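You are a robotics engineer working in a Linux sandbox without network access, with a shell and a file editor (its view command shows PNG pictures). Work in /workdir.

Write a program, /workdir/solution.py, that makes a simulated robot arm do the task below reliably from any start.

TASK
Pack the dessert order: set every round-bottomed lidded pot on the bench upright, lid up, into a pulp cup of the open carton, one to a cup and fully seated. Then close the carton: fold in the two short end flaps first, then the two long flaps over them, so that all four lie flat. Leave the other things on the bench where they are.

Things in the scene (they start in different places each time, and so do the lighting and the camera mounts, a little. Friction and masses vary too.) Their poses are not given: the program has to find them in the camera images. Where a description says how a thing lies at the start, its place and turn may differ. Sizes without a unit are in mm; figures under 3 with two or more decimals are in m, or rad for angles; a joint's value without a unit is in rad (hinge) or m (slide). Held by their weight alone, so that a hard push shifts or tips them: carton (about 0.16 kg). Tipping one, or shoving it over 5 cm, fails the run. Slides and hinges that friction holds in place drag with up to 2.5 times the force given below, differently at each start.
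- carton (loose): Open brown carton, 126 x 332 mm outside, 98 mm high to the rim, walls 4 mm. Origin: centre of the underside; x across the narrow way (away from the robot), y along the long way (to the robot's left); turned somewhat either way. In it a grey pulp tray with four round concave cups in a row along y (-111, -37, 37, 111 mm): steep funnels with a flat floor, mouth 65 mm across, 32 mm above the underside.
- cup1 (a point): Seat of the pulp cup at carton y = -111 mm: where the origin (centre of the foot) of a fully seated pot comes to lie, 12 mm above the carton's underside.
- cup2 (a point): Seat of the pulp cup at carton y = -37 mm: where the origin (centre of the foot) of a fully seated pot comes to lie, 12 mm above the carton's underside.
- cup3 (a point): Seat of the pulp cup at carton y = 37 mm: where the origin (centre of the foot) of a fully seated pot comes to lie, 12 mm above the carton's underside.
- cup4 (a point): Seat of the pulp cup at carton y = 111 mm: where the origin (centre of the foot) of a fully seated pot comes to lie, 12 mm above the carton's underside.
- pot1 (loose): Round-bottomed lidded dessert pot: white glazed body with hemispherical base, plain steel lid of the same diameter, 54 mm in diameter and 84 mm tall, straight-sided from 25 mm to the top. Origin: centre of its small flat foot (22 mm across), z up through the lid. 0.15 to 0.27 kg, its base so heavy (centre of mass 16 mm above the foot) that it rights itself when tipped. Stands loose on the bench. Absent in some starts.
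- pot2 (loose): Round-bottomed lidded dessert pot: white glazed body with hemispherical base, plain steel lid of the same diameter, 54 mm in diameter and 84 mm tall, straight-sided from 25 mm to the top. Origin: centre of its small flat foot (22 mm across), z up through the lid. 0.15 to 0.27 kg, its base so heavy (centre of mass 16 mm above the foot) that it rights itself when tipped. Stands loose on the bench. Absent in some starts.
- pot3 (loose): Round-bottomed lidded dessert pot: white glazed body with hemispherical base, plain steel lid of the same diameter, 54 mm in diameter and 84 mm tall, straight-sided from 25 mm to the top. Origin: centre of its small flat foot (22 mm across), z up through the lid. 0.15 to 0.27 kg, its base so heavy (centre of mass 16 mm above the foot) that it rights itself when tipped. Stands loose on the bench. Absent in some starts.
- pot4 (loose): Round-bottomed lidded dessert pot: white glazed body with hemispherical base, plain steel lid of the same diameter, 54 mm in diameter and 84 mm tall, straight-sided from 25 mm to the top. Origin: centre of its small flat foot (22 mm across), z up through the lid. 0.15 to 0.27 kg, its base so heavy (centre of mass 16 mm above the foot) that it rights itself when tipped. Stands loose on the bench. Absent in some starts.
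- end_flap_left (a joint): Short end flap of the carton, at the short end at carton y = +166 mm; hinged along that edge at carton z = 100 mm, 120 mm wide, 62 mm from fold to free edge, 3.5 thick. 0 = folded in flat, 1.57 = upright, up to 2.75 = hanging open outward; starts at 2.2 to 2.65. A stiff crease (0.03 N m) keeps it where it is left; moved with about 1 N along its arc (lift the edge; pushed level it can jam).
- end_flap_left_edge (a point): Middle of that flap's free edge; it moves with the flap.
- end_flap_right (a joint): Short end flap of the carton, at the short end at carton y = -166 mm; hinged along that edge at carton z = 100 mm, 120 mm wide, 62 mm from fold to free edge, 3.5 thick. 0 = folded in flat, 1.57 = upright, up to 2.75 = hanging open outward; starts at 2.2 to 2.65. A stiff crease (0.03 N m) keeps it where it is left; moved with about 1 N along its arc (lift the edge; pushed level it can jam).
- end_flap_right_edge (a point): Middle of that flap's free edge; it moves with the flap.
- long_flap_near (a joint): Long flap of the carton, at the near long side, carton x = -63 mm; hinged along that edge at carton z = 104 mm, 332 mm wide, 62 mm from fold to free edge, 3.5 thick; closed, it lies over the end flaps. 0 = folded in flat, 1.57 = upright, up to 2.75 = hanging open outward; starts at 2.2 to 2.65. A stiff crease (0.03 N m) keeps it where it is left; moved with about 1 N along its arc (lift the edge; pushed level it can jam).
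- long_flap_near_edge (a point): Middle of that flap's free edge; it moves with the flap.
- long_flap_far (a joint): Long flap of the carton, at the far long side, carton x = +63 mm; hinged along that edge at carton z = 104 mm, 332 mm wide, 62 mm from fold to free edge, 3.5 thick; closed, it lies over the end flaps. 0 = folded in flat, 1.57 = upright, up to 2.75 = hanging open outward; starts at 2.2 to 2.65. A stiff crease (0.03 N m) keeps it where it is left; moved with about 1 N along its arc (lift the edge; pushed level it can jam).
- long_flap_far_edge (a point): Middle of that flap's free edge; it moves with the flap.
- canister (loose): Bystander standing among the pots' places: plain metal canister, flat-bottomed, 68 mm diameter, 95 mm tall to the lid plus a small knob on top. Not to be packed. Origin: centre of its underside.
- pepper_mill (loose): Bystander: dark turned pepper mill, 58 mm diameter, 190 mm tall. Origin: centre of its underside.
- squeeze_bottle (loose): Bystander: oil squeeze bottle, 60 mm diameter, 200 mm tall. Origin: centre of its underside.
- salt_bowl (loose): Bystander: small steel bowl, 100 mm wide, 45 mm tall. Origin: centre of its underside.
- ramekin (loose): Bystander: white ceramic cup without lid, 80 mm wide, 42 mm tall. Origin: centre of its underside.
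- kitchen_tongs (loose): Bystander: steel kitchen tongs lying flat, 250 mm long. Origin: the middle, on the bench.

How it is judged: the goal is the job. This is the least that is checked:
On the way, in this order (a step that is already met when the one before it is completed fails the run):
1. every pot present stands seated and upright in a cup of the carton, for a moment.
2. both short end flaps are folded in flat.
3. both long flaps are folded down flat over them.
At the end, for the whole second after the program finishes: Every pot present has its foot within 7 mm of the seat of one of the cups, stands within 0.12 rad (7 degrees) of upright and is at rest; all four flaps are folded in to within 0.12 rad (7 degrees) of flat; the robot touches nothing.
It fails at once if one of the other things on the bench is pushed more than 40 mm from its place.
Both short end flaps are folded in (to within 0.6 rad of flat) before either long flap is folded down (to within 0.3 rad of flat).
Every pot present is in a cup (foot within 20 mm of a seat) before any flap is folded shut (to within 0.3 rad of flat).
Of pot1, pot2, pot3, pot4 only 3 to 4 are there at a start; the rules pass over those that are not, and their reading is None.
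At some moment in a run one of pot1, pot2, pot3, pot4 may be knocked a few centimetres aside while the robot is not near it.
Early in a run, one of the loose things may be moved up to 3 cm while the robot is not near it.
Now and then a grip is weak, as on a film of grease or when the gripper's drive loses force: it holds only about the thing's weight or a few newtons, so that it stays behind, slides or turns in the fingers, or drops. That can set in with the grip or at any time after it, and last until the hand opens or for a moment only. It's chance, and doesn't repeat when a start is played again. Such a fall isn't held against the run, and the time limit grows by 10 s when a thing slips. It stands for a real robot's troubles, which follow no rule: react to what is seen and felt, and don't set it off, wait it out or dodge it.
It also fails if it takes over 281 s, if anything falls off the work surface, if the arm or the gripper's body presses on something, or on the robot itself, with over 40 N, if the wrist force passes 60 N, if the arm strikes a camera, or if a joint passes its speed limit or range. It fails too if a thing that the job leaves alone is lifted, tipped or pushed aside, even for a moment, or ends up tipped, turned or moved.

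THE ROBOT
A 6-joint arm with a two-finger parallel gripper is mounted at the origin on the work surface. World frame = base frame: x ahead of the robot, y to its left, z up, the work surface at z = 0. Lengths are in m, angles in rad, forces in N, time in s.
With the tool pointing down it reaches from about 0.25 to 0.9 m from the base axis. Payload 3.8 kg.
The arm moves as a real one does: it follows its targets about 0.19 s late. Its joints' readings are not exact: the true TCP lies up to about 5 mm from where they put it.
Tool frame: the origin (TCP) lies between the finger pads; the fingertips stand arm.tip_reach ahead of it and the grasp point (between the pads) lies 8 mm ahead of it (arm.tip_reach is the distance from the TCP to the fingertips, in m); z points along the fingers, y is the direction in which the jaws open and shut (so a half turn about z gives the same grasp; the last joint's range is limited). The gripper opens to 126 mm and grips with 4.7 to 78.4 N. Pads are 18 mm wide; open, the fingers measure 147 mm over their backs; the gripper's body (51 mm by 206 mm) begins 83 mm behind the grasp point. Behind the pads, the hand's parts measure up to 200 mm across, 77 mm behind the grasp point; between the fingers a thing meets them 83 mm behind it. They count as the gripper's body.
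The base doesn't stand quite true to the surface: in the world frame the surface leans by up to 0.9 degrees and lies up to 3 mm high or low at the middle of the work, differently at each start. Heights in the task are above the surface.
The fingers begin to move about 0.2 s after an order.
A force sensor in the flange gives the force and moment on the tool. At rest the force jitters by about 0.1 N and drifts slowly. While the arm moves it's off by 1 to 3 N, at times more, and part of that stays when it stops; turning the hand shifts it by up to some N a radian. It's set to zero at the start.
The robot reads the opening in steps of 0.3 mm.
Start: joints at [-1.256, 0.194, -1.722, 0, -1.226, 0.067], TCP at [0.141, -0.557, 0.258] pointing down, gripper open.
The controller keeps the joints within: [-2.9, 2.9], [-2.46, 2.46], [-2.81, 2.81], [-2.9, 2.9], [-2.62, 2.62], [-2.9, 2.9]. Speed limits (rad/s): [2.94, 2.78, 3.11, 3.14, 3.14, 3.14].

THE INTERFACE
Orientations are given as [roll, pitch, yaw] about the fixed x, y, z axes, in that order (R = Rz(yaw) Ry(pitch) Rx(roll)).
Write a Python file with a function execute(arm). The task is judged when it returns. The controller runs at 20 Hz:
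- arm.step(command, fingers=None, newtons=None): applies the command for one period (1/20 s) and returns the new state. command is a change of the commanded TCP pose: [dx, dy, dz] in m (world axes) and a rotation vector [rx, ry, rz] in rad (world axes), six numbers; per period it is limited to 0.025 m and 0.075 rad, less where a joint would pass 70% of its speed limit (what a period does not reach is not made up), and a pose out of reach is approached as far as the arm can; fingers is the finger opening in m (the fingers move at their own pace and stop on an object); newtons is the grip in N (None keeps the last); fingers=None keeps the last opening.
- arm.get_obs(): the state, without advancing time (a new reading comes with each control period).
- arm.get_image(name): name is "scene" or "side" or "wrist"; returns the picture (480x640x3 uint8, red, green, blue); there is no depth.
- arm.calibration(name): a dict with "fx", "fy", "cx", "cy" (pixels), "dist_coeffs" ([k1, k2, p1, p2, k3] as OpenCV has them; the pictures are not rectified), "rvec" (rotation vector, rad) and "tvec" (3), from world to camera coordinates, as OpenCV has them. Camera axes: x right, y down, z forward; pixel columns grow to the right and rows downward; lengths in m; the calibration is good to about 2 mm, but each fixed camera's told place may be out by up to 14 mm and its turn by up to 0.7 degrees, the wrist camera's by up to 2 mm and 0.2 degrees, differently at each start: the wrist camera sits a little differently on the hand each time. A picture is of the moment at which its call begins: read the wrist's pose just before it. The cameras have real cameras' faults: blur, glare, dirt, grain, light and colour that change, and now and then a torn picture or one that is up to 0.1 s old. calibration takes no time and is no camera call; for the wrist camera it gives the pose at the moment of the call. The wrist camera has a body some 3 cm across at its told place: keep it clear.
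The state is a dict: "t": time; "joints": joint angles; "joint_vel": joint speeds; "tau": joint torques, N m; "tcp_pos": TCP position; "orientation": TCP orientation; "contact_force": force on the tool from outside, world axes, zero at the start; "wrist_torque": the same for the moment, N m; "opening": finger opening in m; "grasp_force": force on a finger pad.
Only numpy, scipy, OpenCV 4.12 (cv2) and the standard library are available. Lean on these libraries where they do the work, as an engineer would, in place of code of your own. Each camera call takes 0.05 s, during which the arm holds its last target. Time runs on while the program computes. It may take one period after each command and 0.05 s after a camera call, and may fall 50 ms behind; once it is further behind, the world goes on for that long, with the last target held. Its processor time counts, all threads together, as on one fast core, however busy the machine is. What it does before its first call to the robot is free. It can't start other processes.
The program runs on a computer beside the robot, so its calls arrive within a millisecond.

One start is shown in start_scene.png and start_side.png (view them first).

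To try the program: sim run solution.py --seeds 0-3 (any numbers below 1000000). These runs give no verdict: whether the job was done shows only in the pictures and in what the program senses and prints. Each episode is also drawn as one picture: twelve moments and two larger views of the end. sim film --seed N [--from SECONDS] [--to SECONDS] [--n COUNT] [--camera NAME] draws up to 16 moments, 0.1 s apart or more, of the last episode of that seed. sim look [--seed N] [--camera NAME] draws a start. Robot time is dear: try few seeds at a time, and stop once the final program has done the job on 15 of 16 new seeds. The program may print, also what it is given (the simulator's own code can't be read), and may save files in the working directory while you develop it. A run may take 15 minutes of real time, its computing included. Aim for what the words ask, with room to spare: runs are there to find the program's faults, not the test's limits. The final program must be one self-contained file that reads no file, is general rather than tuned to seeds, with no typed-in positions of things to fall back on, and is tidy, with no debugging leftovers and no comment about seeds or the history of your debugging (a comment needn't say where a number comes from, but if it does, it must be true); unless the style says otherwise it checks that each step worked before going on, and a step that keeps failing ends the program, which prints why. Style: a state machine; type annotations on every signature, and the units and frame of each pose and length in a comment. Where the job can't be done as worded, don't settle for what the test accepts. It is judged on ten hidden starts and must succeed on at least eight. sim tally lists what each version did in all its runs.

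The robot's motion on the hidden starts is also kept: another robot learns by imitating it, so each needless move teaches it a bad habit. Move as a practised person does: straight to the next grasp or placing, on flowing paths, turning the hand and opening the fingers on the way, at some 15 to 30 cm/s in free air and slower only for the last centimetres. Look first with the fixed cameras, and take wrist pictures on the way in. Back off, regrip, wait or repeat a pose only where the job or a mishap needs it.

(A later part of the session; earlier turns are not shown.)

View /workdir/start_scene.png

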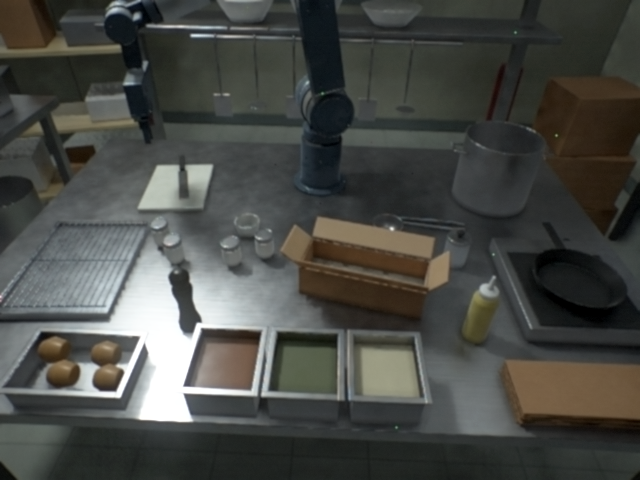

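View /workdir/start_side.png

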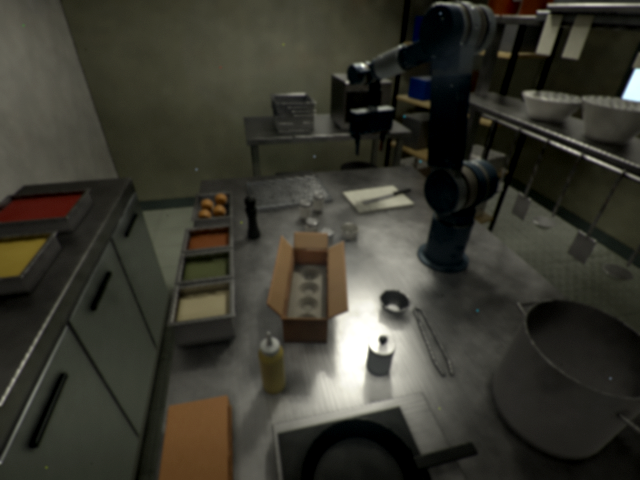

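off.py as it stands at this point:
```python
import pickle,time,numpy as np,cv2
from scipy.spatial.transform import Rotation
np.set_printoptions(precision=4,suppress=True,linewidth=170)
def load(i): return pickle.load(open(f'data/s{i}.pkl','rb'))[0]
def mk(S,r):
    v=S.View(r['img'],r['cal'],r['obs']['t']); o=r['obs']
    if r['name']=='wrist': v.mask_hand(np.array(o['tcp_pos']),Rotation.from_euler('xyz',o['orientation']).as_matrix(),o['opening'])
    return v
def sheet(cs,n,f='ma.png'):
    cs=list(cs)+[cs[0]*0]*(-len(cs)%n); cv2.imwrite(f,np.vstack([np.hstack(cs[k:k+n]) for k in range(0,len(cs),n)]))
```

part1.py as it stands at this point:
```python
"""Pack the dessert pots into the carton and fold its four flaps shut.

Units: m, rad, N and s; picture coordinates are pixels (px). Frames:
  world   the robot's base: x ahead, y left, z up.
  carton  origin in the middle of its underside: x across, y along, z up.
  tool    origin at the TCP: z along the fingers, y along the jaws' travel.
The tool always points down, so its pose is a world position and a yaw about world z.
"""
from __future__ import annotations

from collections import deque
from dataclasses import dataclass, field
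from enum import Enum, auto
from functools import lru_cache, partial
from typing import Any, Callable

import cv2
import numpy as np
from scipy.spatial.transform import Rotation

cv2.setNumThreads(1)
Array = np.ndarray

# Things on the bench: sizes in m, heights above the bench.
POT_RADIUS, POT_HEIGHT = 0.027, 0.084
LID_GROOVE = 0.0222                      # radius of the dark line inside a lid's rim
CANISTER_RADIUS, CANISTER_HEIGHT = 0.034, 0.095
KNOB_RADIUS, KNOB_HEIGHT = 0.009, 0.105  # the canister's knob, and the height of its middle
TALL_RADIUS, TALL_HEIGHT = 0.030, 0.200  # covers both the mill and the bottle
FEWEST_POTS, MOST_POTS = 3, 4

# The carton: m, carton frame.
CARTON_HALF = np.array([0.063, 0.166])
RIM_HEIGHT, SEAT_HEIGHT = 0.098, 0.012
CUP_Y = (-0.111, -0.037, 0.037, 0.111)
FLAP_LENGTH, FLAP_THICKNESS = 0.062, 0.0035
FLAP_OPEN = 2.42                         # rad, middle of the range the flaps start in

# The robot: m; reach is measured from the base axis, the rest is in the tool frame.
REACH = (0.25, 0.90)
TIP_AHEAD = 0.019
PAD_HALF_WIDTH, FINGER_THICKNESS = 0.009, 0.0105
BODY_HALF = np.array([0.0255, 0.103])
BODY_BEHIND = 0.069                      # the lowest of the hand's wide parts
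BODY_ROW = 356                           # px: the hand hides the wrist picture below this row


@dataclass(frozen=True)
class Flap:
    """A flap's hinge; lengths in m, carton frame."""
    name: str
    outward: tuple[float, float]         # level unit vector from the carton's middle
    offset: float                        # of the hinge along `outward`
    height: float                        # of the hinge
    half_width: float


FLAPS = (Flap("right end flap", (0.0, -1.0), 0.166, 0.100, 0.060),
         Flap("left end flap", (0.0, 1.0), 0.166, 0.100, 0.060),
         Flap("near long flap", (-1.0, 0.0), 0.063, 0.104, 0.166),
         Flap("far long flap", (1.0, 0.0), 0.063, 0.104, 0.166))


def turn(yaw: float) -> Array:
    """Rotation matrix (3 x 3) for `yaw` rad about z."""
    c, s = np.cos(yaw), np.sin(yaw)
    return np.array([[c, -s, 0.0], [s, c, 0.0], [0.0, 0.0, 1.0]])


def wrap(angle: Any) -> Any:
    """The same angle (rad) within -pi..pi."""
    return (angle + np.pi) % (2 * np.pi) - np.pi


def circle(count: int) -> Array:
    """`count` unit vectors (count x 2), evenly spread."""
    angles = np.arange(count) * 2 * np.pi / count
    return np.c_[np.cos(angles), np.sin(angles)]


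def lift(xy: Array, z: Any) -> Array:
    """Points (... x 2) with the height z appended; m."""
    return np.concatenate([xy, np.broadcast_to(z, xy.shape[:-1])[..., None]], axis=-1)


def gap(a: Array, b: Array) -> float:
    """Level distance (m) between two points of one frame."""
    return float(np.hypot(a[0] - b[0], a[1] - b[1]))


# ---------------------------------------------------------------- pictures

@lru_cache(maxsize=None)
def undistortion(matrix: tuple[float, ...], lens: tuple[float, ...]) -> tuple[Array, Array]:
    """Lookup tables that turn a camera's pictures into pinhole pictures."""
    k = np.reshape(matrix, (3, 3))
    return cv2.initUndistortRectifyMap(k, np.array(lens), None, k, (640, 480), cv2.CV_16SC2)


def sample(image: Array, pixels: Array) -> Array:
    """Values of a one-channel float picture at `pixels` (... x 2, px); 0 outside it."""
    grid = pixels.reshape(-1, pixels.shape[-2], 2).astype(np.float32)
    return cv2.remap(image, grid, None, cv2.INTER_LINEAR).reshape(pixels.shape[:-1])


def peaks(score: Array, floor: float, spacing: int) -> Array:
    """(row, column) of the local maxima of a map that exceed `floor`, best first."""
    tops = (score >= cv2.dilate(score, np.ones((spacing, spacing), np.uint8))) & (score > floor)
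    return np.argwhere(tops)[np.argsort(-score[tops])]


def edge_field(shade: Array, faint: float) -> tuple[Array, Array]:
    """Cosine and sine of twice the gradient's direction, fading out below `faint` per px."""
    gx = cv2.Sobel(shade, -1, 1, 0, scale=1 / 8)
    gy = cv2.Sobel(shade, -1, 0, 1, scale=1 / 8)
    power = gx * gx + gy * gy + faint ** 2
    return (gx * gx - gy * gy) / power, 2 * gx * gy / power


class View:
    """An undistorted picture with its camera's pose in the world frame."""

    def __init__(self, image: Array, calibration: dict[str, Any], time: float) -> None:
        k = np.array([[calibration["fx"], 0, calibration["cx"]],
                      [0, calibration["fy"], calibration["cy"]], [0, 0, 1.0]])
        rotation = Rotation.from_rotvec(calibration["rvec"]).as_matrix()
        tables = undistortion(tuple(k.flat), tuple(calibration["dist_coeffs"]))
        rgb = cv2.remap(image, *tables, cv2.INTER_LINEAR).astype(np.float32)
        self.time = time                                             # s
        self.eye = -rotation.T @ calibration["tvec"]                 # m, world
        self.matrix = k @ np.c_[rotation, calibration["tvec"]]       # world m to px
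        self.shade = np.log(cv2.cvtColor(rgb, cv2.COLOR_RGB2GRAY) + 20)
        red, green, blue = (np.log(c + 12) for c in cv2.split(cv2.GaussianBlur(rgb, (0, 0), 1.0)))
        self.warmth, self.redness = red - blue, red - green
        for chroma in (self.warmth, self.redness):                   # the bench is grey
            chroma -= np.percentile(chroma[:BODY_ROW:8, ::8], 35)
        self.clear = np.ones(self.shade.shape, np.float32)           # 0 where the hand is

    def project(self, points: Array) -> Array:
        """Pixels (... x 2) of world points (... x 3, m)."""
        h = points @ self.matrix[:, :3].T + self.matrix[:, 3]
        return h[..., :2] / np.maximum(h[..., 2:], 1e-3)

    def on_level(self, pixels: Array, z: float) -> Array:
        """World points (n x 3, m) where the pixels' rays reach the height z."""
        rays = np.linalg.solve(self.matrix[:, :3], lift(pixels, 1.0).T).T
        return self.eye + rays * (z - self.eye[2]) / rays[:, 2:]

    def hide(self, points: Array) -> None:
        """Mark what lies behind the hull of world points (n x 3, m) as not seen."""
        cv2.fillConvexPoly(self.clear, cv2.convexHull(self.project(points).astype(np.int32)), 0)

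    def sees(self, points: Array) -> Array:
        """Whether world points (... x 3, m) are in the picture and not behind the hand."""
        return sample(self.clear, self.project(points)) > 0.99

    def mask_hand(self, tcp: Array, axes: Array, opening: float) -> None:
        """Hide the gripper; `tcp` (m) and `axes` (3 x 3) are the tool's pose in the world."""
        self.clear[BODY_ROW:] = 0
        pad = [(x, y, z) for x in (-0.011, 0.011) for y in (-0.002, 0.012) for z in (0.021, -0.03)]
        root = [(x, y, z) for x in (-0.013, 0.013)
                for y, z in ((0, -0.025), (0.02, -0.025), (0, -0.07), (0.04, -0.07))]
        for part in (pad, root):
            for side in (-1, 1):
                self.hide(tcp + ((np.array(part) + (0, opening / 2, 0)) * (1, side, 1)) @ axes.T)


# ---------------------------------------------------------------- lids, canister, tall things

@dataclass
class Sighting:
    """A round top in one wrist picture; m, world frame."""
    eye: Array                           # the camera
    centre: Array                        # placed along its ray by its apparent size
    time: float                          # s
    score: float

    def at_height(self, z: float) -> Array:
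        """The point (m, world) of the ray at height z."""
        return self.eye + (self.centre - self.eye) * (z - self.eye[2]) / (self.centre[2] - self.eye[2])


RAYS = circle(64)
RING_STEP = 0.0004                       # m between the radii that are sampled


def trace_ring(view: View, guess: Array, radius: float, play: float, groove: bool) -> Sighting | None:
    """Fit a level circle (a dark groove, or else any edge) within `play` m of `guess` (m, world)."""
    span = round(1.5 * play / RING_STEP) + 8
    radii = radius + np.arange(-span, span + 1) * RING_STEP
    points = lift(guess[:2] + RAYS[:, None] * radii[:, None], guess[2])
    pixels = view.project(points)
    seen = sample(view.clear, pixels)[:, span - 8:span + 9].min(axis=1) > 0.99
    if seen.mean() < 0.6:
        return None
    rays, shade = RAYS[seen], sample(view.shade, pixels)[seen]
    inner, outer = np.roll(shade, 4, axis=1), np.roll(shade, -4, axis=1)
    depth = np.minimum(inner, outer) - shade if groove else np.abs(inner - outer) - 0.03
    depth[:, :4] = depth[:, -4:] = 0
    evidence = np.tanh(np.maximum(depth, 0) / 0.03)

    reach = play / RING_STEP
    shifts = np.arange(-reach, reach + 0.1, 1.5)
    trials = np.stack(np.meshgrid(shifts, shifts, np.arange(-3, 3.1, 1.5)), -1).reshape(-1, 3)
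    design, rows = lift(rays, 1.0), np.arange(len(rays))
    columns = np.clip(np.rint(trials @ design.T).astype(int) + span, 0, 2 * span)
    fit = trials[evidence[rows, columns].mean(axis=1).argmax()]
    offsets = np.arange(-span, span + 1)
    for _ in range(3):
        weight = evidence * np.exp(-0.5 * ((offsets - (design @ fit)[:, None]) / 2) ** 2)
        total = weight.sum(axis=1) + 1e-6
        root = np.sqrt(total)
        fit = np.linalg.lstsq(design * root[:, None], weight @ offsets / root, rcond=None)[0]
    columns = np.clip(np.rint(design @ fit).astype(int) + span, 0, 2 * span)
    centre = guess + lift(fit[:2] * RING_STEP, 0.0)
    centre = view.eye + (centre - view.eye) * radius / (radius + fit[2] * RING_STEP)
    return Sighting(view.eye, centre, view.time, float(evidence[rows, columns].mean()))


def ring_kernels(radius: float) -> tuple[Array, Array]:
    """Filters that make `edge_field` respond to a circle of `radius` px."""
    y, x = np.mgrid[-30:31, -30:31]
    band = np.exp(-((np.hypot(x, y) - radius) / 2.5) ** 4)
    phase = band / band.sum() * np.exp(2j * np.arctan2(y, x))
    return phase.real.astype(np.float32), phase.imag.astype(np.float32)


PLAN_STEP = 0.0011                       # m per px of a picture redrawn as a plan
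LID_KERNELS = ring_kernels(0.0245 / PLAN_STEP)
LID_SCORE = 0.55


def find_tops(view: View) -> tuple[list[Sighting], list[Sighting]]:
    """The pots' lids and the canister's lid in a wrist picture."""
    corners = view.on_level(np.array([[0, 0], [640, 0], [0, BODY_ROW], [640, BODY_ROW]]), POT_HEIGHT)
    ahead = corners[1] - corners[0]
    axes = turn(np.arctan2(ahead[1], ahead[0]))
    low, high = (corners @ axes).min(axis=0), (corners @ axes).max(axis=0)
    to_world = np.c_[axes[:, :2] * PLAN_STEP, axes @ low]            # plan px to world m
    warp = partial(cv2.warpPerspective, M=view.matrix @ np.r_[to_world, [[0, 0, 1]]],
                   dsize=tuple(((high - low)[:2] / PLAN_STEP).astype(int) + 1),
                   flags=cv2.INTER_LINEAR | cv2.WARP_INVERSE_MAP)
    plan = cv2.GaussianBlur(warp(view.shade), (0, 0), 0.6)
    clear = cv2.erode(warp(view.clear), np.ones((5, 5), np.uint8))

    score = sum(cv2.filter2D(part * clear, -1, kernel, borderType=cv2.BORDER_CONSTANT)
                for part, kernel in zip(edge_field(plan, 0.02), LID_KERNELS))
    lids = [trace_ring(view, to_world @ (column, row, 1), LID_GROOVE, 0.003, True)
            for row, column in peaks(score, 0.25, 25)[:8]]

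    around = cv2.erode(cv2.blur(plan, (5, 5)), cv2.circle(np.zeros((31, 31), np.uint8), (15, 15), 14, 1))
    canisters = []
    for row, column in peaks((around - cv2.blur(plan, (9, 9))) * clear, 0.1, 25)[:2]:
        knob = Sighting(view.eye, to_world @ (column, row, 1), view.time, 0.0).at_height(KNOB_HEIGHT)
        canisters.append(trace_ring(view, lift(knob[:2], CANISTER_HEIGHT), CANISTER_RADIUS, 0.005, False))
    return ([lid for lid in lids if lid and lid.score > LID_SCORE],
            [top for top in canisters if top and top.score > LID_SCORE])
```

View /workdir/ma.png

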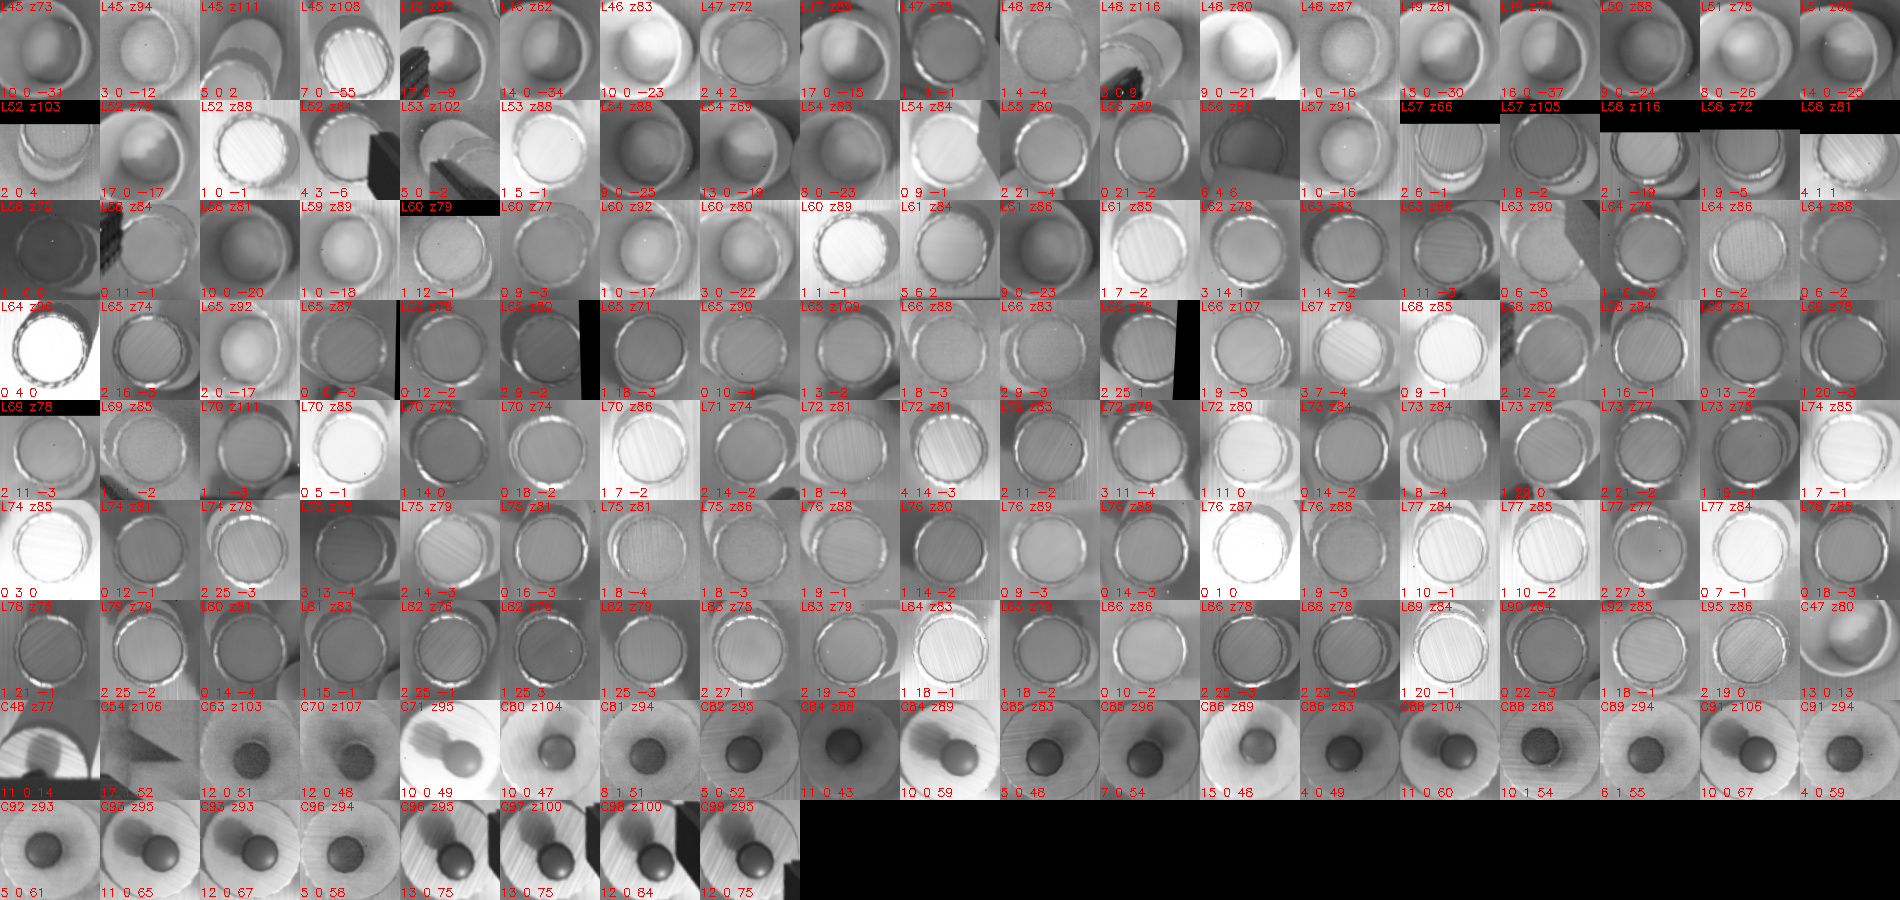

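```bash
cd /workdir; python3 - <<'E'
s=open('part1.py').read()
s=s.replace("KNOB_RADIUS, KNOB_HEIGHT = 0.009, 0.105 ","KNOB_RADIUS, KNOB_HEIGHT = 0.012, 0.107 ")
s=s.replace("LID_SCORE = 0.55\n","""LID_SCORE = 0.55


def is_lid(view: View, ring: Sighting | None) -> bool:
    \"\"\"Whether a ring is well marked and evenly shaded inside, as a lid is and a bowl is not.\"\"\"
    if ring is None or ring.score < LID_SCORE:
        return False
    points = lift(ring.centre[:2] + RAYS[:, None] * np.linspace(0, 0.019, 12)[:, None], ring.centre[2])
    shade = sample(view.shade, view.project(points))[view.sees(points).all(axis=1)]
    return bool(len(shade) and abs(np.median(shade[:, -2:]) - np.median(shade[:, :4])) < 0.09
                and shade.mean(axis=1).std() < 0.06)
""")
s=s.replace("[lid for lid in lids if lid and lid.score > LID_SCORE]","[lid for lid in lids if is_lid(view, lid)]")
s=s.replace("np.zeros((31, 31), np.uint8), (15, 15), 14, 1)","np.zeros((41, 41), np.uint8), (20, 20), 19, 1)")
s=s.replace("cv2.blur(plan, (9, 9))) * clear, 0.1, 25)[:2]","cv2.blur(plan, (15, 15))) * clear, 0.03, 25)[:3]")
s+='''

def bench_grid(centre: Array, half: float, step: float) -> Array:
    """A square grid (n x n x 2) of places around `centre`; m, world frame."""
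    ticks = np.arange(-half, half + step / 2, step)
    return centre[:2] + np.stack(np.meshgrid(ticks, ticks), axis=-1)


def reachable(xy: Array) -> Array:
    """Whether places (... x 2; m, world) are ahead of the robot and in its reach."""
    distance = np.linalg.norm(xy, axis=-1)
    return (distance > REACH[0]) & (distance < REACH[1]) & (xy[..., 0] > 0)


def sight_axes(view: View, xy: Array) -> tuple[Array, Array]:
    """Level unit vectors along and across the line of sight to places (... x 2; m, world)."""
    along = xy - view.eye[:2]
    along /= np.linalg.norm(along, axis=-1, keepdims=True) + 1e-9
    return along, along[..., ::-1] * (-1, 1)


def pot_likeness(view: View, grid: Array) -> Array:
    """How well a pot's outline standing at each place of `grid` fits a fixed camera's edges."""
    cos2, sin2 = edge_field(cv2.GaussianBlur(view.shade, (0, 0), 0.7), 0.015)
    along, across = sight_axes(view, grid)

    def pixels(angle: float, z: float, radius: float = POT_RADIUS) -> Array:
        return view.project(lift(grid + radius * (np.sin(angle) * along + np.cos(angle) * across), z))

    arc = np.linspace(0.5, np.pi - 0.5, 6)
    parts = [[pixels(side, z) for z in np.linspace(0.025, 0.08, 6)] for side in (0, np.pi)]
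    parts += [[pixels(a, POT_HEIGHT) for a in arc], [pixels(-a, 0.067) for a in arc],
              [pixels(-a, 0.012, 0.024) for a in arc]]
    scores = []
    for part in parts:
        line = np.stack(part, axis=-2)
        tangent = np.gradient(line, axis=-2)
        twice = 2 * np.arctan2(tangent[..., 1], tangent[..., 0])
        scores.append(-(sample(cos2, line) * np.cos(twice) + sample(sin2, line) * np.sin(twice)).mean(-1))
    return np.sort(scores, axis=0)[:4].mean(axis=0)


def tall_likeness(view: View, grid: Array, tone: Array, height: float) -> Array:
    """How much a column `height` m tall at each place of `grid` stands out in the map `tone`."""
    along, across = sight_axes(view, grid)
    middle = np.stack([lift(grid, z) for z in np.linspace(0.01, height - 0.015, 6)], axis=-2)
    inner, outer = (lift(across * width, 0.0)[..., None, :] for width in (0.017, 0.034))
    ends = np.stack([lift(grid - 0.017 * along, 0.0), lift(grid + 0.01 * along, height - 0.015)], axis=-2)
    beyond = np.stack([lift(grid - 0.036 * along, 0.0), lift(grid + 0.03 * along, height)], axis=-2)
    inside = view.project(np.concatenate([middle - inner, middle + inner, ends, ends], axis=-2))
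    outside = view.project(np.concatenate([middle - outer, middle + outer, beyond, beyond], axis=-2))
    seen = sample(view.clear, inside) * sample(view.clear, outside) > 0.99
    return (np.tanh((sample(tone, inside) - sample(tone, outside)) / 0.4) * seen).mean(axis=-1)


def tall_tones(view: View) -> tuple[tuple[Array, float], ...]:
    """For the dark mill and the bottle's yellow body: a map it is bright in, and its height (m)."""
    return (-view.shade, 0.19), (view.warmth - 2 * view.redness, 0.15)


# ---------------------------------------------------------------- the carton

BOX = np.array([(x, y, z) for x in (-1, 1) for y in (-1, 1) for z in (-1, 1)], float)


@dataclass
class Carton:
    """`state`: x, y, z of the origin (m, world), yaw (rad), then the angles of FLAPS (rad)."""
    state: Array

    @property
    def yaw(self) -> float:
        return float(self.state[3])

    @property
    def angles(self) -> Array:
        return self.state[4:]

    def to_world(self, points: Any) -> Array:
        """World points of carton points (... x 3); m."""
        return np.asarray(points) @ turn(self.yaw).T + self.state[:3]

    def from_world(self, points: Array) -> Array:
        """Carton points of world points (... x 3); m."""
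        return (points - self.state[:3]) @ turn(self.yaw)

    def by_hinge(self, flap: Flap, out: Any, up: Any, along: Any = 0.0) -> Array:
        """World point(s) given outward of, above and along a hinge from its middle; m."""
        (x, y), out = flap.outward, out + flap.offset
        return self.to_world(np.stack(np.broadcast_arrays(out * x - along * y, out * y + along * x,
                                                          up + flap.height), axis=-1))

    def on_flap(self, index: int, radius: Any, along: Any = 0.0, above: Any = 0.0) -> Array:
        """World point(s) `radius` from a flap's hinge and `above` its mid-plane, outside up; m."""
        c, s = np.cos(self.angles[index]), np.sin(self.angles[index])
        return self.by_hinge(FLAPS[index], above * s - radius * c, above * c + radius * s, along)

    def corners(self) -> Array:
        """Corners (5 x 8 x 3; m, world) of the four flaps and of the box."""
        flaps = [self.on_flap(i, (BOX[:, 0] + 1) * FLAP_LENGTH / 2, BOX[:, 1] * flap.half_width,
                              BOX[:, 2] * FLAP_THICKNESS / 2) for i, flap in enumerate(FLAPS)]
        box = self.to_world(lift(BOX[:, :2] * CARTON_HALF, (BOX[:, 2] + 1) * RIM_HEIGHT / 2))
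        return np.array(flaps + [box])


def outline(view: View, carton: Carton, margin: float) -> tuple[Array, Array]:
    """Visible points of the carton's silhouette, with `margin` px of background beside them.

    Returns their weights on the 40 corners (n x 40) and their outward normals (n x 2).
    """
    corners = carton.corners().reshape(-1, 3)
    pixels = view.project(corners).astype(np.float32)
    free = view.clear.copy()
    weights, normals = [np.zeros((0, 40))], [np.zeros((0, 2))]
    for first in range(0, 40, 8):
        hull = first + cv2.convexHull(pixels[first:first + 8], returnPoints=False)[:, 0]
        cv2.fillConvexPoly(free, np.rint(pixels[hull]).astype(np.int32), 0)
        for a, b in zip(hull, np.roll(hull, -1)):
            count, step = int(np.linalg.norm(corners[b] - corners[a]) / 0.007), pixels[b] - pixels[a]
            if count and step.any():
                rows = np.zeros((count, 40))
                rows[:, b] = (np.arange(count) + 0.5) / count
                rows[:, a] = 1 - rows[:, b]
                weights.append(rows)
                normals.append(np.tile((step[1], -step[0]) / np.linalg.norm(step), (count, 1)))
    weights, normals = np.concatenate(weights), np.concatenate(normals)
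    at = view.project(weights @ corners)
    keep = ((sample(free, at + 2 * normals) > 0.99) & (sample(free, at + margin * normals) > 0.99)
            & (sample(view.clear, at - margin * normals) > 0.99))
    return weights[keep], normals[keep]


def outline_motion(view: View, carton: Carton, weights: Array) -> tuple[Array, Array]:
    """Pixels (n x 2) of silhouette points and their derivatives (n x 2 x 8) by the state."""
    at = [view.project(weights @ Carton(carton.state + nudge).corners().reshape(-1, 3))
          for nudge in np.r_[np.zeros((1, 8)), 1e-4 * np.eye(8)]]
    return at[0], np.stack([(moved - at[0]) / 1e-4 for moved in at[1:]], axis=-1)


@dataclass
class CartonFit:
    carton: Carton
    spread: Array                        # standard deviation of each number of the state
    support: float                       # share of the visible outline that lies on an edge


def fit_carton(view: View, guess: Carton, doubt: Array, search: float) -> CartonFit | None:
    """Fit the silhouette to a picture's brown, starting within `search` m of `guess`.

    `doubt` is the standard deviation of each number of the guess's state.
    """
    brown = np.tanh(np.maximum(view.warmth, 0) / 0.6)
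    metre = np.linalg.norm(view.matrix[0, :3]) * 0.8 / np.linalg.norm(guess.to_world((0, 0, 0.12)) - view.eye)
    carton = Carton(guess.state.copy())
    weights, normals = outline(view, carton, 5)
    if len(weights) < 25:
        return None
    at, motion = outline_motion(view, carton, weights)
    shifts = bench_grid(np.zeros(2), search, 0.005).reshape(-1, 2)
    moved = at + np.einsum("nij,sj->sni", motion[..., :2], shifts)
    inside, outside = moved - 0.006 * metre * normals, moved + 0.006 * metre * normals
    seen = sample(view.clear, inside) * sample(view.clear, outside)
    contrast = ((sample(brown, inside) - sample(brown, outside)) * seen).mean(axis=1)
    carton.state[:2] += shifts[(contrast - 0.3 * np.linalg.norm(shifts, axis=1)).argmax()]

    for play in (0.016, 0.008, 0.004):
        span = max(round(play * metre), 3)
        weights, normals = outline(view, carton, span + 2)
        if len(weights) < 25:
            return None
        at, motion = outline_motion(view, carton, weights)
        offsets = np.arange(-span - 2, span + 2.1, 0.5)
        profile = sample(view.warmth, at[:, None] + offsets[:, None] * normals[:, None])
        drop, offsets = profile[:, :-6] - profile[:, 6:], offsets[3:-3]
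        strength = drop.max(axis=1)
        crest = np.maximum(drop - 0.6 * strength[:, None], 1e-9)
        crest *= np.abs(offsets - offsets[drop.argmax(axis=1), None]) < 3
        found, marked = crest @ offsets / crest.sum(axis=1), strength > 0.06
        slope = np.einsum("ni,nij->nj", normals, motion)
        change = np.zeros(8)
        for scale in (span / 2, span / 3, span / 5):
            trust = marked / (1 + ((found - slope @ change) / max(scale, 0.7)) ** 2) / 2.0 ** 2
            information = (slope.T * trust) @ slope + np.diag(doubt ** -2.0)
            change = np.linalg.solve(information,
                                     (slope.T * trust) @ found + (guess.state - carton.state) / doubt ** 2)
        carton.state += change
    support = float(np.mean(marked & (np.abs(found - slope @ change) < 1.5)))
    return CartonFit(carton, np.sqrt(np.diag(np.linalg.inv(information))), support)


def find_carton(view: View) -> CartonFit | None:
    """The open carton in a fixed camera's picture: the brown patch that it fits best."""
    step = 0.005
    grid = bench_grid(np.zeros(2), REACH[1], step)
    pixels = view.project(lift(grid, 0.09))
    brown = (sample(view.warmth, pixels) > 0.2) & (sample(view.redness, pixels) > 0.08) & reachable(grid)
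    patches = cv2.morphologyEx(brown.astype(np.uint8), cv2.MORPH_OPEN, np.ones((3, 3), np.uint8))
    count, labels = cv2.connectedComponents(cv2.dilate(patches, np.ones((3, 3), np.uint8)))
    doubt = np.array([0.05, 0.05, 0.002, 0.3, 0.15, 0.15, 0.15, 0.15])
    fits = []
    for label in range(1, count):
        patch = grid[labels == label]
        if len(patch) * step ** 2 > 2 * CARTON_HALF.prod():
            along = np.linalg.eigh(np.cov(patch.T))[1][:, 1]
            for twist in (-0.15, 0.0, 0.15):
                yaw = np.arctan(-along[0] / along[1]) + twist
                fit = fit_carton(view, Carton(np.r_[patch.mean(axis=0), 0, yaw, [FLAP_OPEN] * 4]), doubt, 0.05)
                fits.append(fit and fit_carton(view, fit.carton, doubt, 0.0))
    return max(filter(None, fits), key=lambda fit: fit.support, default=None)
'''
open('part1.py','w').write(s)
E
cat > t4.py <<'E'
from off import *
import part1 as S
ims=[]
def draw(r,v,c):
    im=cv2.undistort(r['img'],np.array([[r['cal']['fx'],0,r['cal']['cx']],[0,r['cal']['fy'],r['cal']['cy']],[0,0,1]]),np.array(r['cal']['dist_coeffs']))[:,:,::-1].copy()
    w,n=S.outline(v,c,4)
    for p in v.project(w@c.corners().reshape(-1,3)): cv2.circle(im,tuple(np.rint(p).astype(int)),1,(0,255,0),-1)
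    for y in S.CUP_Y:
        cv2.polylines(im,[np.rint(v.project(c.to_world(S.lift(S.RAYS*.0325+(0,y),.032)))*16).astype('i4')],True,(0,0,255),1,16,4)
    return im[:380]
for i in range(8):
  D=load(i)
  for k in (1,0):
    v=mk(S,D[k]); t=time.process_time(); f=S.find_carton(v); 
    print(i,D[k]['name'],f and f.carton.state,f and round(f.support,2),round(time.process_time()-t,3))
  c=f.carton
  for r in D[4:]:
    v=mk(S,r); t=time.process_time()
    g=S.fit_carton(v,c,np.array([.03,.03,.005,.1,.15,.15,.15,.15]),.05)
    if g: print('   ',r['tag'][0],g.carton.state,'%.2f'%g.support,(g.spread[:4]*1000).round(1),round(time.process_time()-t,3))
    if g and r is D[21]: ims.append(draw(r,v,g.carton))
sheet(ims,3)
E
python3 t4.py
```

View /workdir/ma.png

```text
0 side [ 0.5581  0.1649 -0.0001 -0.0975  2.5939  2.2492  2.6147  2.4108] 0.95 0.123
0 scene [ 0.535   0.1654  0.0043 -0.103   2.787   2.3267  2.1165  2.2762] 0.71 0.062
    m [ 0.5648  0.1689  0.0082 -0.1034  2.6381  2.3267  2.1165  2.2762] 1.00 [2.  1.1 2.3 9.7] 0.008
    m [ 0.5627  0.1672  0.0084 -0.0973  2.5866  2.3267  2.4542  2.2967] 0.98 [1.5 1.  1.8 7.5] 0.009
    s [ 0.5624  0.1671  0.0085 -0.0986  2.5711  2.3267  2.4489  2.272 ] 1.00 [1.3 0.8 1.9 6.1] 0.009
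    m [ 0.5623  0.1671  0.0086 -0.0988  2.5701  2.3267  2.4423  2.2681] 1.00 [1.2 0.7 1.8 5.8] 0.009
    m [ 0.5621  0.1675  0.0087 -0.1019  2.5666  2.3267  2.4579  2.2739] 1.00 [1.  0.5 1.8 4.7] 0.009
    m [ 0.5622  0.1681  0.0083 -0.1063  2.5495  2.3267  2.5005  2.27  ] 0.97 [0.8 0.4 1.7 3.2] 0.009
    m [ 0.562   0.1695  0.0081 -0.1103  2.744   2.3267  2.5088  2.2437] 0.95 [0.7 0.8 2.7 2.4] 0.009
    m [ 0.5419  0.1647  0.0043 -0.0975  2.787   2.3267  2.1079  2.2762] 0.45 [ 7.7 29.9  5.   5. ] 0.009
    m [ 0.543   0.1729  0.0044 -0.0989  2.787   2.3267  2.1446  2.2762] 0.50 [6.4 4.7 5.  3.4] 0.01
    s [ 0.5596  0.1696  0.0053 -0.0982  2.787   2.2747  2.5691  2.246 ] 1.00 [1.1 1.6 3.4 3.3] 0.01
1 side [0.5918 0.004  0.0009 0.2057 2.4645 2.2764 2.4768 2.6964] 0.97 0.064
1 scene [ 0.6029 -0.0027 -0.0023  0.2113  2.5622  2.1677  2.6885  2.0625] 0.81 0.068
    m [0.5978 0.0065 0.0017 0.2173 2.5994 2.1677 2.5224 2.0625] 0.83 [ 2.1  1.9  3.2 11.7] 0.009
    m [0.6003 0.0048 0.0042 0.1978 2.5392 2.1677 2.5189 2.2606] 0.91 [1.5 0.8 1.7 6. ] 0.009
    m [0.5988 0.006  0.0047 0.2023 2.5435 2.1677 2.508  2.3193] 0.99 [1.  0.4 1.7 3.5] 0.01
    m [0.5979 0.0075 0.0045 0.205  2.5593 2.1677 2.5005 2.3743] 1.00 [0.9 0.5 1.7 2.7] 0.009
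    s [0.5976 0.0083 0.0046 0.2071 2.6569 2.1677 2.5039 2.3828] 0.99 [1.1 0.8 2.4 2.4] 0.009
    m [0.5982 0.0082 0.0036 0.2071 2.672  2.1677 2.5276 2.3802] 0.96 [1.4 0.9 2.7 2.5] 0.009
    m [ 0.6048 -0.0023  0.0017  0.2087  2.5622  2.1677  2.7603  2.1957] 0.94 [ 6.5 29.4  3.9  2.8] 0.009
    m [0.5978 0.0049 0.005  0.2107 2.5622 2.2032 2.5214 2.2884] 0.92 [0.9 2.  3.1 3.1] 0.009
    m [0.5962 0.0057 0.004  0.2099 2.5622 2.2919 2.5055 2.3218] 1.00 [0.8 1.4 3.  3.6] 0.01
    m [0.596  0.0074 0.0007 0.2147 2.5622 2.2661 2.5257 2.3265] 0.96 [0.9 0.5 1.8 3.6] 0.009
    m [ 0.5964  0.0078 -0.0019  0.2189  2.5622  2.2507  2.5348  2.1954] 0.95 [1.  0.5 2.  4.2] 0.009
    s [ 0.5969  0.0081 -0.0024  0.2228  2.5622  2.2419  2.5373  2.1537] 0.94 [1.2 0.7 1.9 5.3] 0.009
2 side [ 0.5456  0.0793 -0.0002 -0.6329  2.4539  2.2809  2.572   2.4907] 0.96 0.063
2 scene [ 0.5317  0.0731  0.003  -0.6521  2.3716  2.2737  2.3268  2.1312] 0.61 0.064
    m [ 0.5508  0.0571  0.0035 -0.7311  2.2924  2.2737  2.3268  2.1312] 0.41 [ 2.   2.   4.9 16.6] 0.008
    m [ 0.5308  0.0641  0.0026 -0.627   2.2108  2.2737  2.3268  2.3826] 0.89 [1.6 1.2 3.4 7. ] 0.009
    m [ 0.5305  0.0648  0.0033 -0.6274  2.2017  2.2737  2.3425  2.3774] 0.99 [0.9 0.6 2.  3.4] 0.009
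    s [ 0.5302  0.0656  0.0031 -0.6261  2.1947  2.2737  2.4044  2.377 ] 0.99 [0.9 0.5 1.8 2.9] 0.01
    m [ 0.5301  0.0657  0.0031 -0.6258  2.193   2.2737  2.4144  2.3779] 0.98 [0.9 0.5 1.8 2.9] 0.009
    m [ 0.53    0.0671  0.008  -0.6234  2.1629  2.2737  2.4463  2.3599] 0.84 [1.  0.5 1.8 3.3] 0.009
    m [ 0.5323  0.0675  0.0076 -0.6269  2.1886  2.2737  2.4766  2.2674] 0.99 [2.  1.  4.  2.6] 0.01
    m [ 0.5262  0.0664  0.0049 -0.6271  2.3716  2.3163  2.4138  2.3741] 0.83 [2.  1.5 3.  2.9] 0.01
    m [ 0.5258  0.0653  0.0037 -0.6219  2.3716  2.2522  2.4957  2.3007] 0.85 [1.5 0.9 2.3 2.7] 0.009
    m [ 0.526   0.0658  0.0025 -0.6242  2.3716  2.2823  2.5194  2.1197] 0.92 [1.3 0.6 2.3 3.7] 0.009
    s [ 0.526   0.066   0.0024 -0.6241  2.3716  2.264   2.5199  2.1264] 0.95 [1.6 0.6 3.1 4.4] 0.009
3 side [0.5836 0.0799 0.0045 0.4606 2.2336 2.5535 2.3892 2.3696] 0.84 0.063
3 scene [0.5958 0.0774 0.0042 0.4626 2.3204 2.4093 2.2099 2.1457] 0.89 0.118
    m [0.5551 0.0822 0.0054 0.4588 2.5765 2.4093 2.0246 2.1457] 0.64 [ 2.5  2.   4.8 13. ] 0.009
    m [0.5817 0.0795 0.0111 0.471  2.2045 2.4093 2.4648 2.2852] 0.86 [1.2 0.6 2.6 4.2] 0.009
    s [0.5824 0.0814 0.0089 0.4667 2.2188 2.4093 2.4722 2.1798] 0.86 [1.  0.5 2.3 3.2] 0.01
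    m [0.5824 0.0815 0.0102 0.4655 2.2143 2.4093 2.4692 2.3357] 0.88 [0.9 0.5 2.1 2.9] 0.01
    m [0.5823 0.0825 0.0101 0.463  2.2118 2.4093 2.4779 2.3461] 0.89 [1.  0.5 1.8 2.4] 0.01
    m [0.582  0.0834 0.0099 0.4652 2.2977 2.4093 2.4852 2.289 ] 0.94 [2.9 1.2 4.1 2.9] 0.009
    m [0.5832 0.081  0.007  0.4641 2.3204 2.394  2.492  2.1476] 0.85 [1.  2.2 4.  4. ] 0.009
    m [ 0.5818  0.0825 -0.0002  0.4636  2.3204  2.4048  2.5103  2.3246] 0.94 [0.8 1.3 2.1 4.6] 0.009
    m [ 0.581   0.082  -0.0006  0.4606  2.3204  2.4099  2.5031  2.342 ] 0.99 [0.8 0.6 2.  3.4] 0.009
    s [ 0.5809  0.0821 -0.0004  0.4614  2.3204  2.408   2.5007  2.3345] 1.00 [0.8 0.5 2.  3.6] 0.009
4 side [ 0.551   0.1042 -0.0014 -0.1287  2.6361  2.2536  2.1881  2.6804] 0.9 0.063
4 scene [ 0.5232  0.1087  0.0003 -0.1321  2.587   2.5134  2.4406  2.3102] 0.85 0.063
    m [ 0.5511  0.1127  0.0019 -0.1239  2.548   2.5134  2.4406  2.3102] 1.00 [ 2.   1.8  3.6 11.1] 0.009
    m [ 0.5538  0.1102  0.0033 -0.1421  2.5249  2.5134  2.2268  2.4502] 0.98 [1.4 1.  2.  7.1] 0.009
    m [ 0.5526  0.1114  0.0023 -0.1383  2.5294  2.5134  2.2319  2.5576] 1.00 [1.1 0.6 1.7 4.9] 0.009
    s [ 0.5519  0.1117  0.0016 -0.1361  2.5256  2.5134  2.2291  2.5814] 1.00 [0.9 0.5 1.9 4.1] 0.01
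    m [ 0.5518  0.1119  0.0012 -0.1359  2.5283  2.5134  2.2369  2.588 ] 1.00 [0.9 0.4 1.8 4. ] 0.01
    m [ 0.5517  0.1118  0.0009 -0.1367  2.5198  2.5134  2.239   2.582 ] 0.99 [0.8 0.4 1.8 3.4] 0.01
    m [ 0.5509  0.1123  0.0028 -0.1346  2.6294  2.5134  2.2184  2.5178] 0.99 [0.6 0.7 2.5 2.6] 0.009
    m [ 0.5543  0.1046 -0.0007 -0.1308  2.587   2.5134  2.3738  2.2819] 1.00 [ 5.  29.7  4.3  2.7] 0.009
    m [ 0.5491  0.1115  0.0015 -0.1323  2.587   2.5207  2.2187  2.5312] 1.00 [1.2 1.2 1.7 2.4] 0.009
    m [ 0.5484  0.1114  0.0011 -0.1332  2.587   2.3877  2.2134  2.4947] 0.98 [1.  0.7 1.5 3.7] 0.009
    s [ 0.5479  0.1116  0.0006 -0.1347  2.587   2.3852  2.2103  2.4786] 0.95 [1.1 0.8 1.9 4.1] 0.009
5 side None None 0.007
5 scene [0.5998 0.0915 0.0023 0.2592 2.3578 2.5533 2.2008 2.1911] 0.5 0.062
    m [0.5979 0.0994 0.0043 0.2356 2.2661 2.5533 2.5618 2.1911] 0.82 [1.9 1.7 2.8 9.2] 0.009
    m [0.5985 0.1028 0.0091 0.2253 2.2153 2.5533 2.4842 2.3088] 0.88 [1.1 0.8 2.3 4.8] 0.009
    s [0.5975 0.0995 0.0076 0.2213 2.2125 2.5533 2.4917 2.2937] 0.96 [0.9 0.5 2.2 3.8] 0.01
    m [0.5975 0.0995 0.0072 0.2208 2.2108 2.5533 2.4936 2.3044] 1.00 [0.9 0.5 2.1 3.6] 0.01
    m [0.5974 0.1005 0.0068 0.2192 2.2129 2.5533 2.5123 2.3049] 0.96 [0.8 0.5 1.9 3. ] 0.009
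    m [0.5965 0.1021 0.0075 0.2195 2.2711 2.5533 2.5246 2.2791] 1.00 [1.2 0.8 2.5 2.5] 0.009
    m [0.5956 0.0948 0.0089 0.2181 2.3578 2.5533 2.4893 2.3161] 1.00 [2.8 2.7 4.  3.3] 0.009
    m [0.5957 0.097  0.0078 0.2194 2.3578 2.5833 2.5465 2.2816] 1.00 [1.1 1.7 3.  4.6] 0.009
    m [0.5957 0.1001 0.0071 0.2278 2.3578 2.5531 2.5668 2.3062] 1.00 [1.  0.9 1.8 4. ] 0.009
    s [0.5952 0.1003 0.0068 0.2267 2.3578 2.5665 2.5593 2.3241] 1.00 [1.  0.7 1.7 4. ] 0.009
6 side [0.5779 0.1552 0.0002 0.1704 2.4724 2.5447 2.6125 2.3572] 0.97 0.062
6 scene [ 0.572   0.1916 -0.0002  0.074   2.4821  2.42    2.6054  2.42  ] 0.31 0.064
    m [ 0.5864  0.157  -0.0008  0.1584  2.5672  2.42    2.6794  2.42  ] 0.86 [ 4.2  2.8  4.7 25.3] 0.008
    m [0.5824 0.1566 0.0021 0.1765 2.5715 2.42   2.6587 2.42  ] 0.98 [1.9 1.2 2.  9.3] 0.009
    s [0.5814 0.1564 0.0023 0.1789 2.5736 2.42   2.6372 2.3367] 0.94 [1.3 0.8 1.9 5.1] 0.009
    m [0.5814 0.1563 0.0022 0.1795 2.5733 2.42   2.6373 2.3309] 0.93 [1.2 0.8 1.9 5. ] 0.009
    m [0.5814 0.1561 0.0021 0.1785 2.5656 2.42   2.6414 2.3301] 0.99 [1.  0.5 1.8 3.9] 0.009
    m [0.5814 0.1557 0.0016 0.1763 2.5493 2.42   2.6542 2.3318] 0.99 [0.8 0.4 1.7 2.8] 0.009
    m [0.5807 0.1545 0.0012 0.1788 2.5018 2.42   2.6426 2.3754] 0.97 [1.6 1.3 2.7 3. ] 0.009
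    m [0.5735 0.1919 0.0011 0.1774 2.4821 2.42   2.6465 2.4276] 1.00 [ 5.9 29.5  3.6  3.2] 0.009
    m [0.5784 0.1711 0.     0.177  2.4821 2.4146 2.7098 2.4182] 0.84 [ 1.8 18.1  2.9  4.2] 0.009
    s [0.5794 0.1573 0.0018 0.1777 2.4821 2.4417 2.6582 2.4288] 1.00 [1.  1.4 1.6 4.5] 0.009
7 side [0.4989 0.2125 0.0023 0.1015 2.3707 2.6704 2.5649 2.3096] 0.8 0.062
7 scene [0.4866 0.2264 0.0037 0.1004 2.5834 2.4607 2.0125 2.311 ] 0.81 0.061
    m [0.5025 0.219  0.0109 0.0961 2.5778 2.4607 2.0151 2.311 ] 0.73 [ 2.2  1.2  2.7 11.9] 0.009
    s [0.4991 0.2165 0.0055 0.1102 2.3645 2.4607 2.1138 2.2362] 0.95 [1.5 0.9 2.2 7.1] 0.009
    m [0.4982 0.2146 0.0063 0.1158 2.3351 2.4607 2.0623 2.2146] 0.91 [1.7 0.9 2.3 8. ] 0.009
    m [0.4984 0.2178 0.0041 0.1114 2.3728 2.4607 2.3407 2.26  ] 0.95 [1.4 0.9 2.  6.4] 0.009
    m [0.4981 0.2183 0.0034 0.1099 2.3738 2.4607 2.3886 2.2333] 0.95 [1.  0.5 1.9 4.4] 0.009
    m [0.4973 0.2181 0.0025 0.112  2.3657 2.4607 2.4167 2.2333] 0.84 [0.8 0.4 1.8 3.2] 0.009
    m [0.4933 0.231  0.0064 0.1087 2.5599 2.4607 2.3777 2.1721] 0.83 [0.9 0.9 3.  2.6] 0.009
    m [0.4823 0.226  0.0038 0.0985 2.5834 2.4607 2.0179 2.311 ] 0.56 [ 7.7 29.9  5.   3.4] 0.009
    s [0.4821 0.226  0.0038 0.0979 2.5834 2.4607 2.0181 2.311 ] 0.56 [ 7.7 29.9  5.   3.5] 0.009
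```

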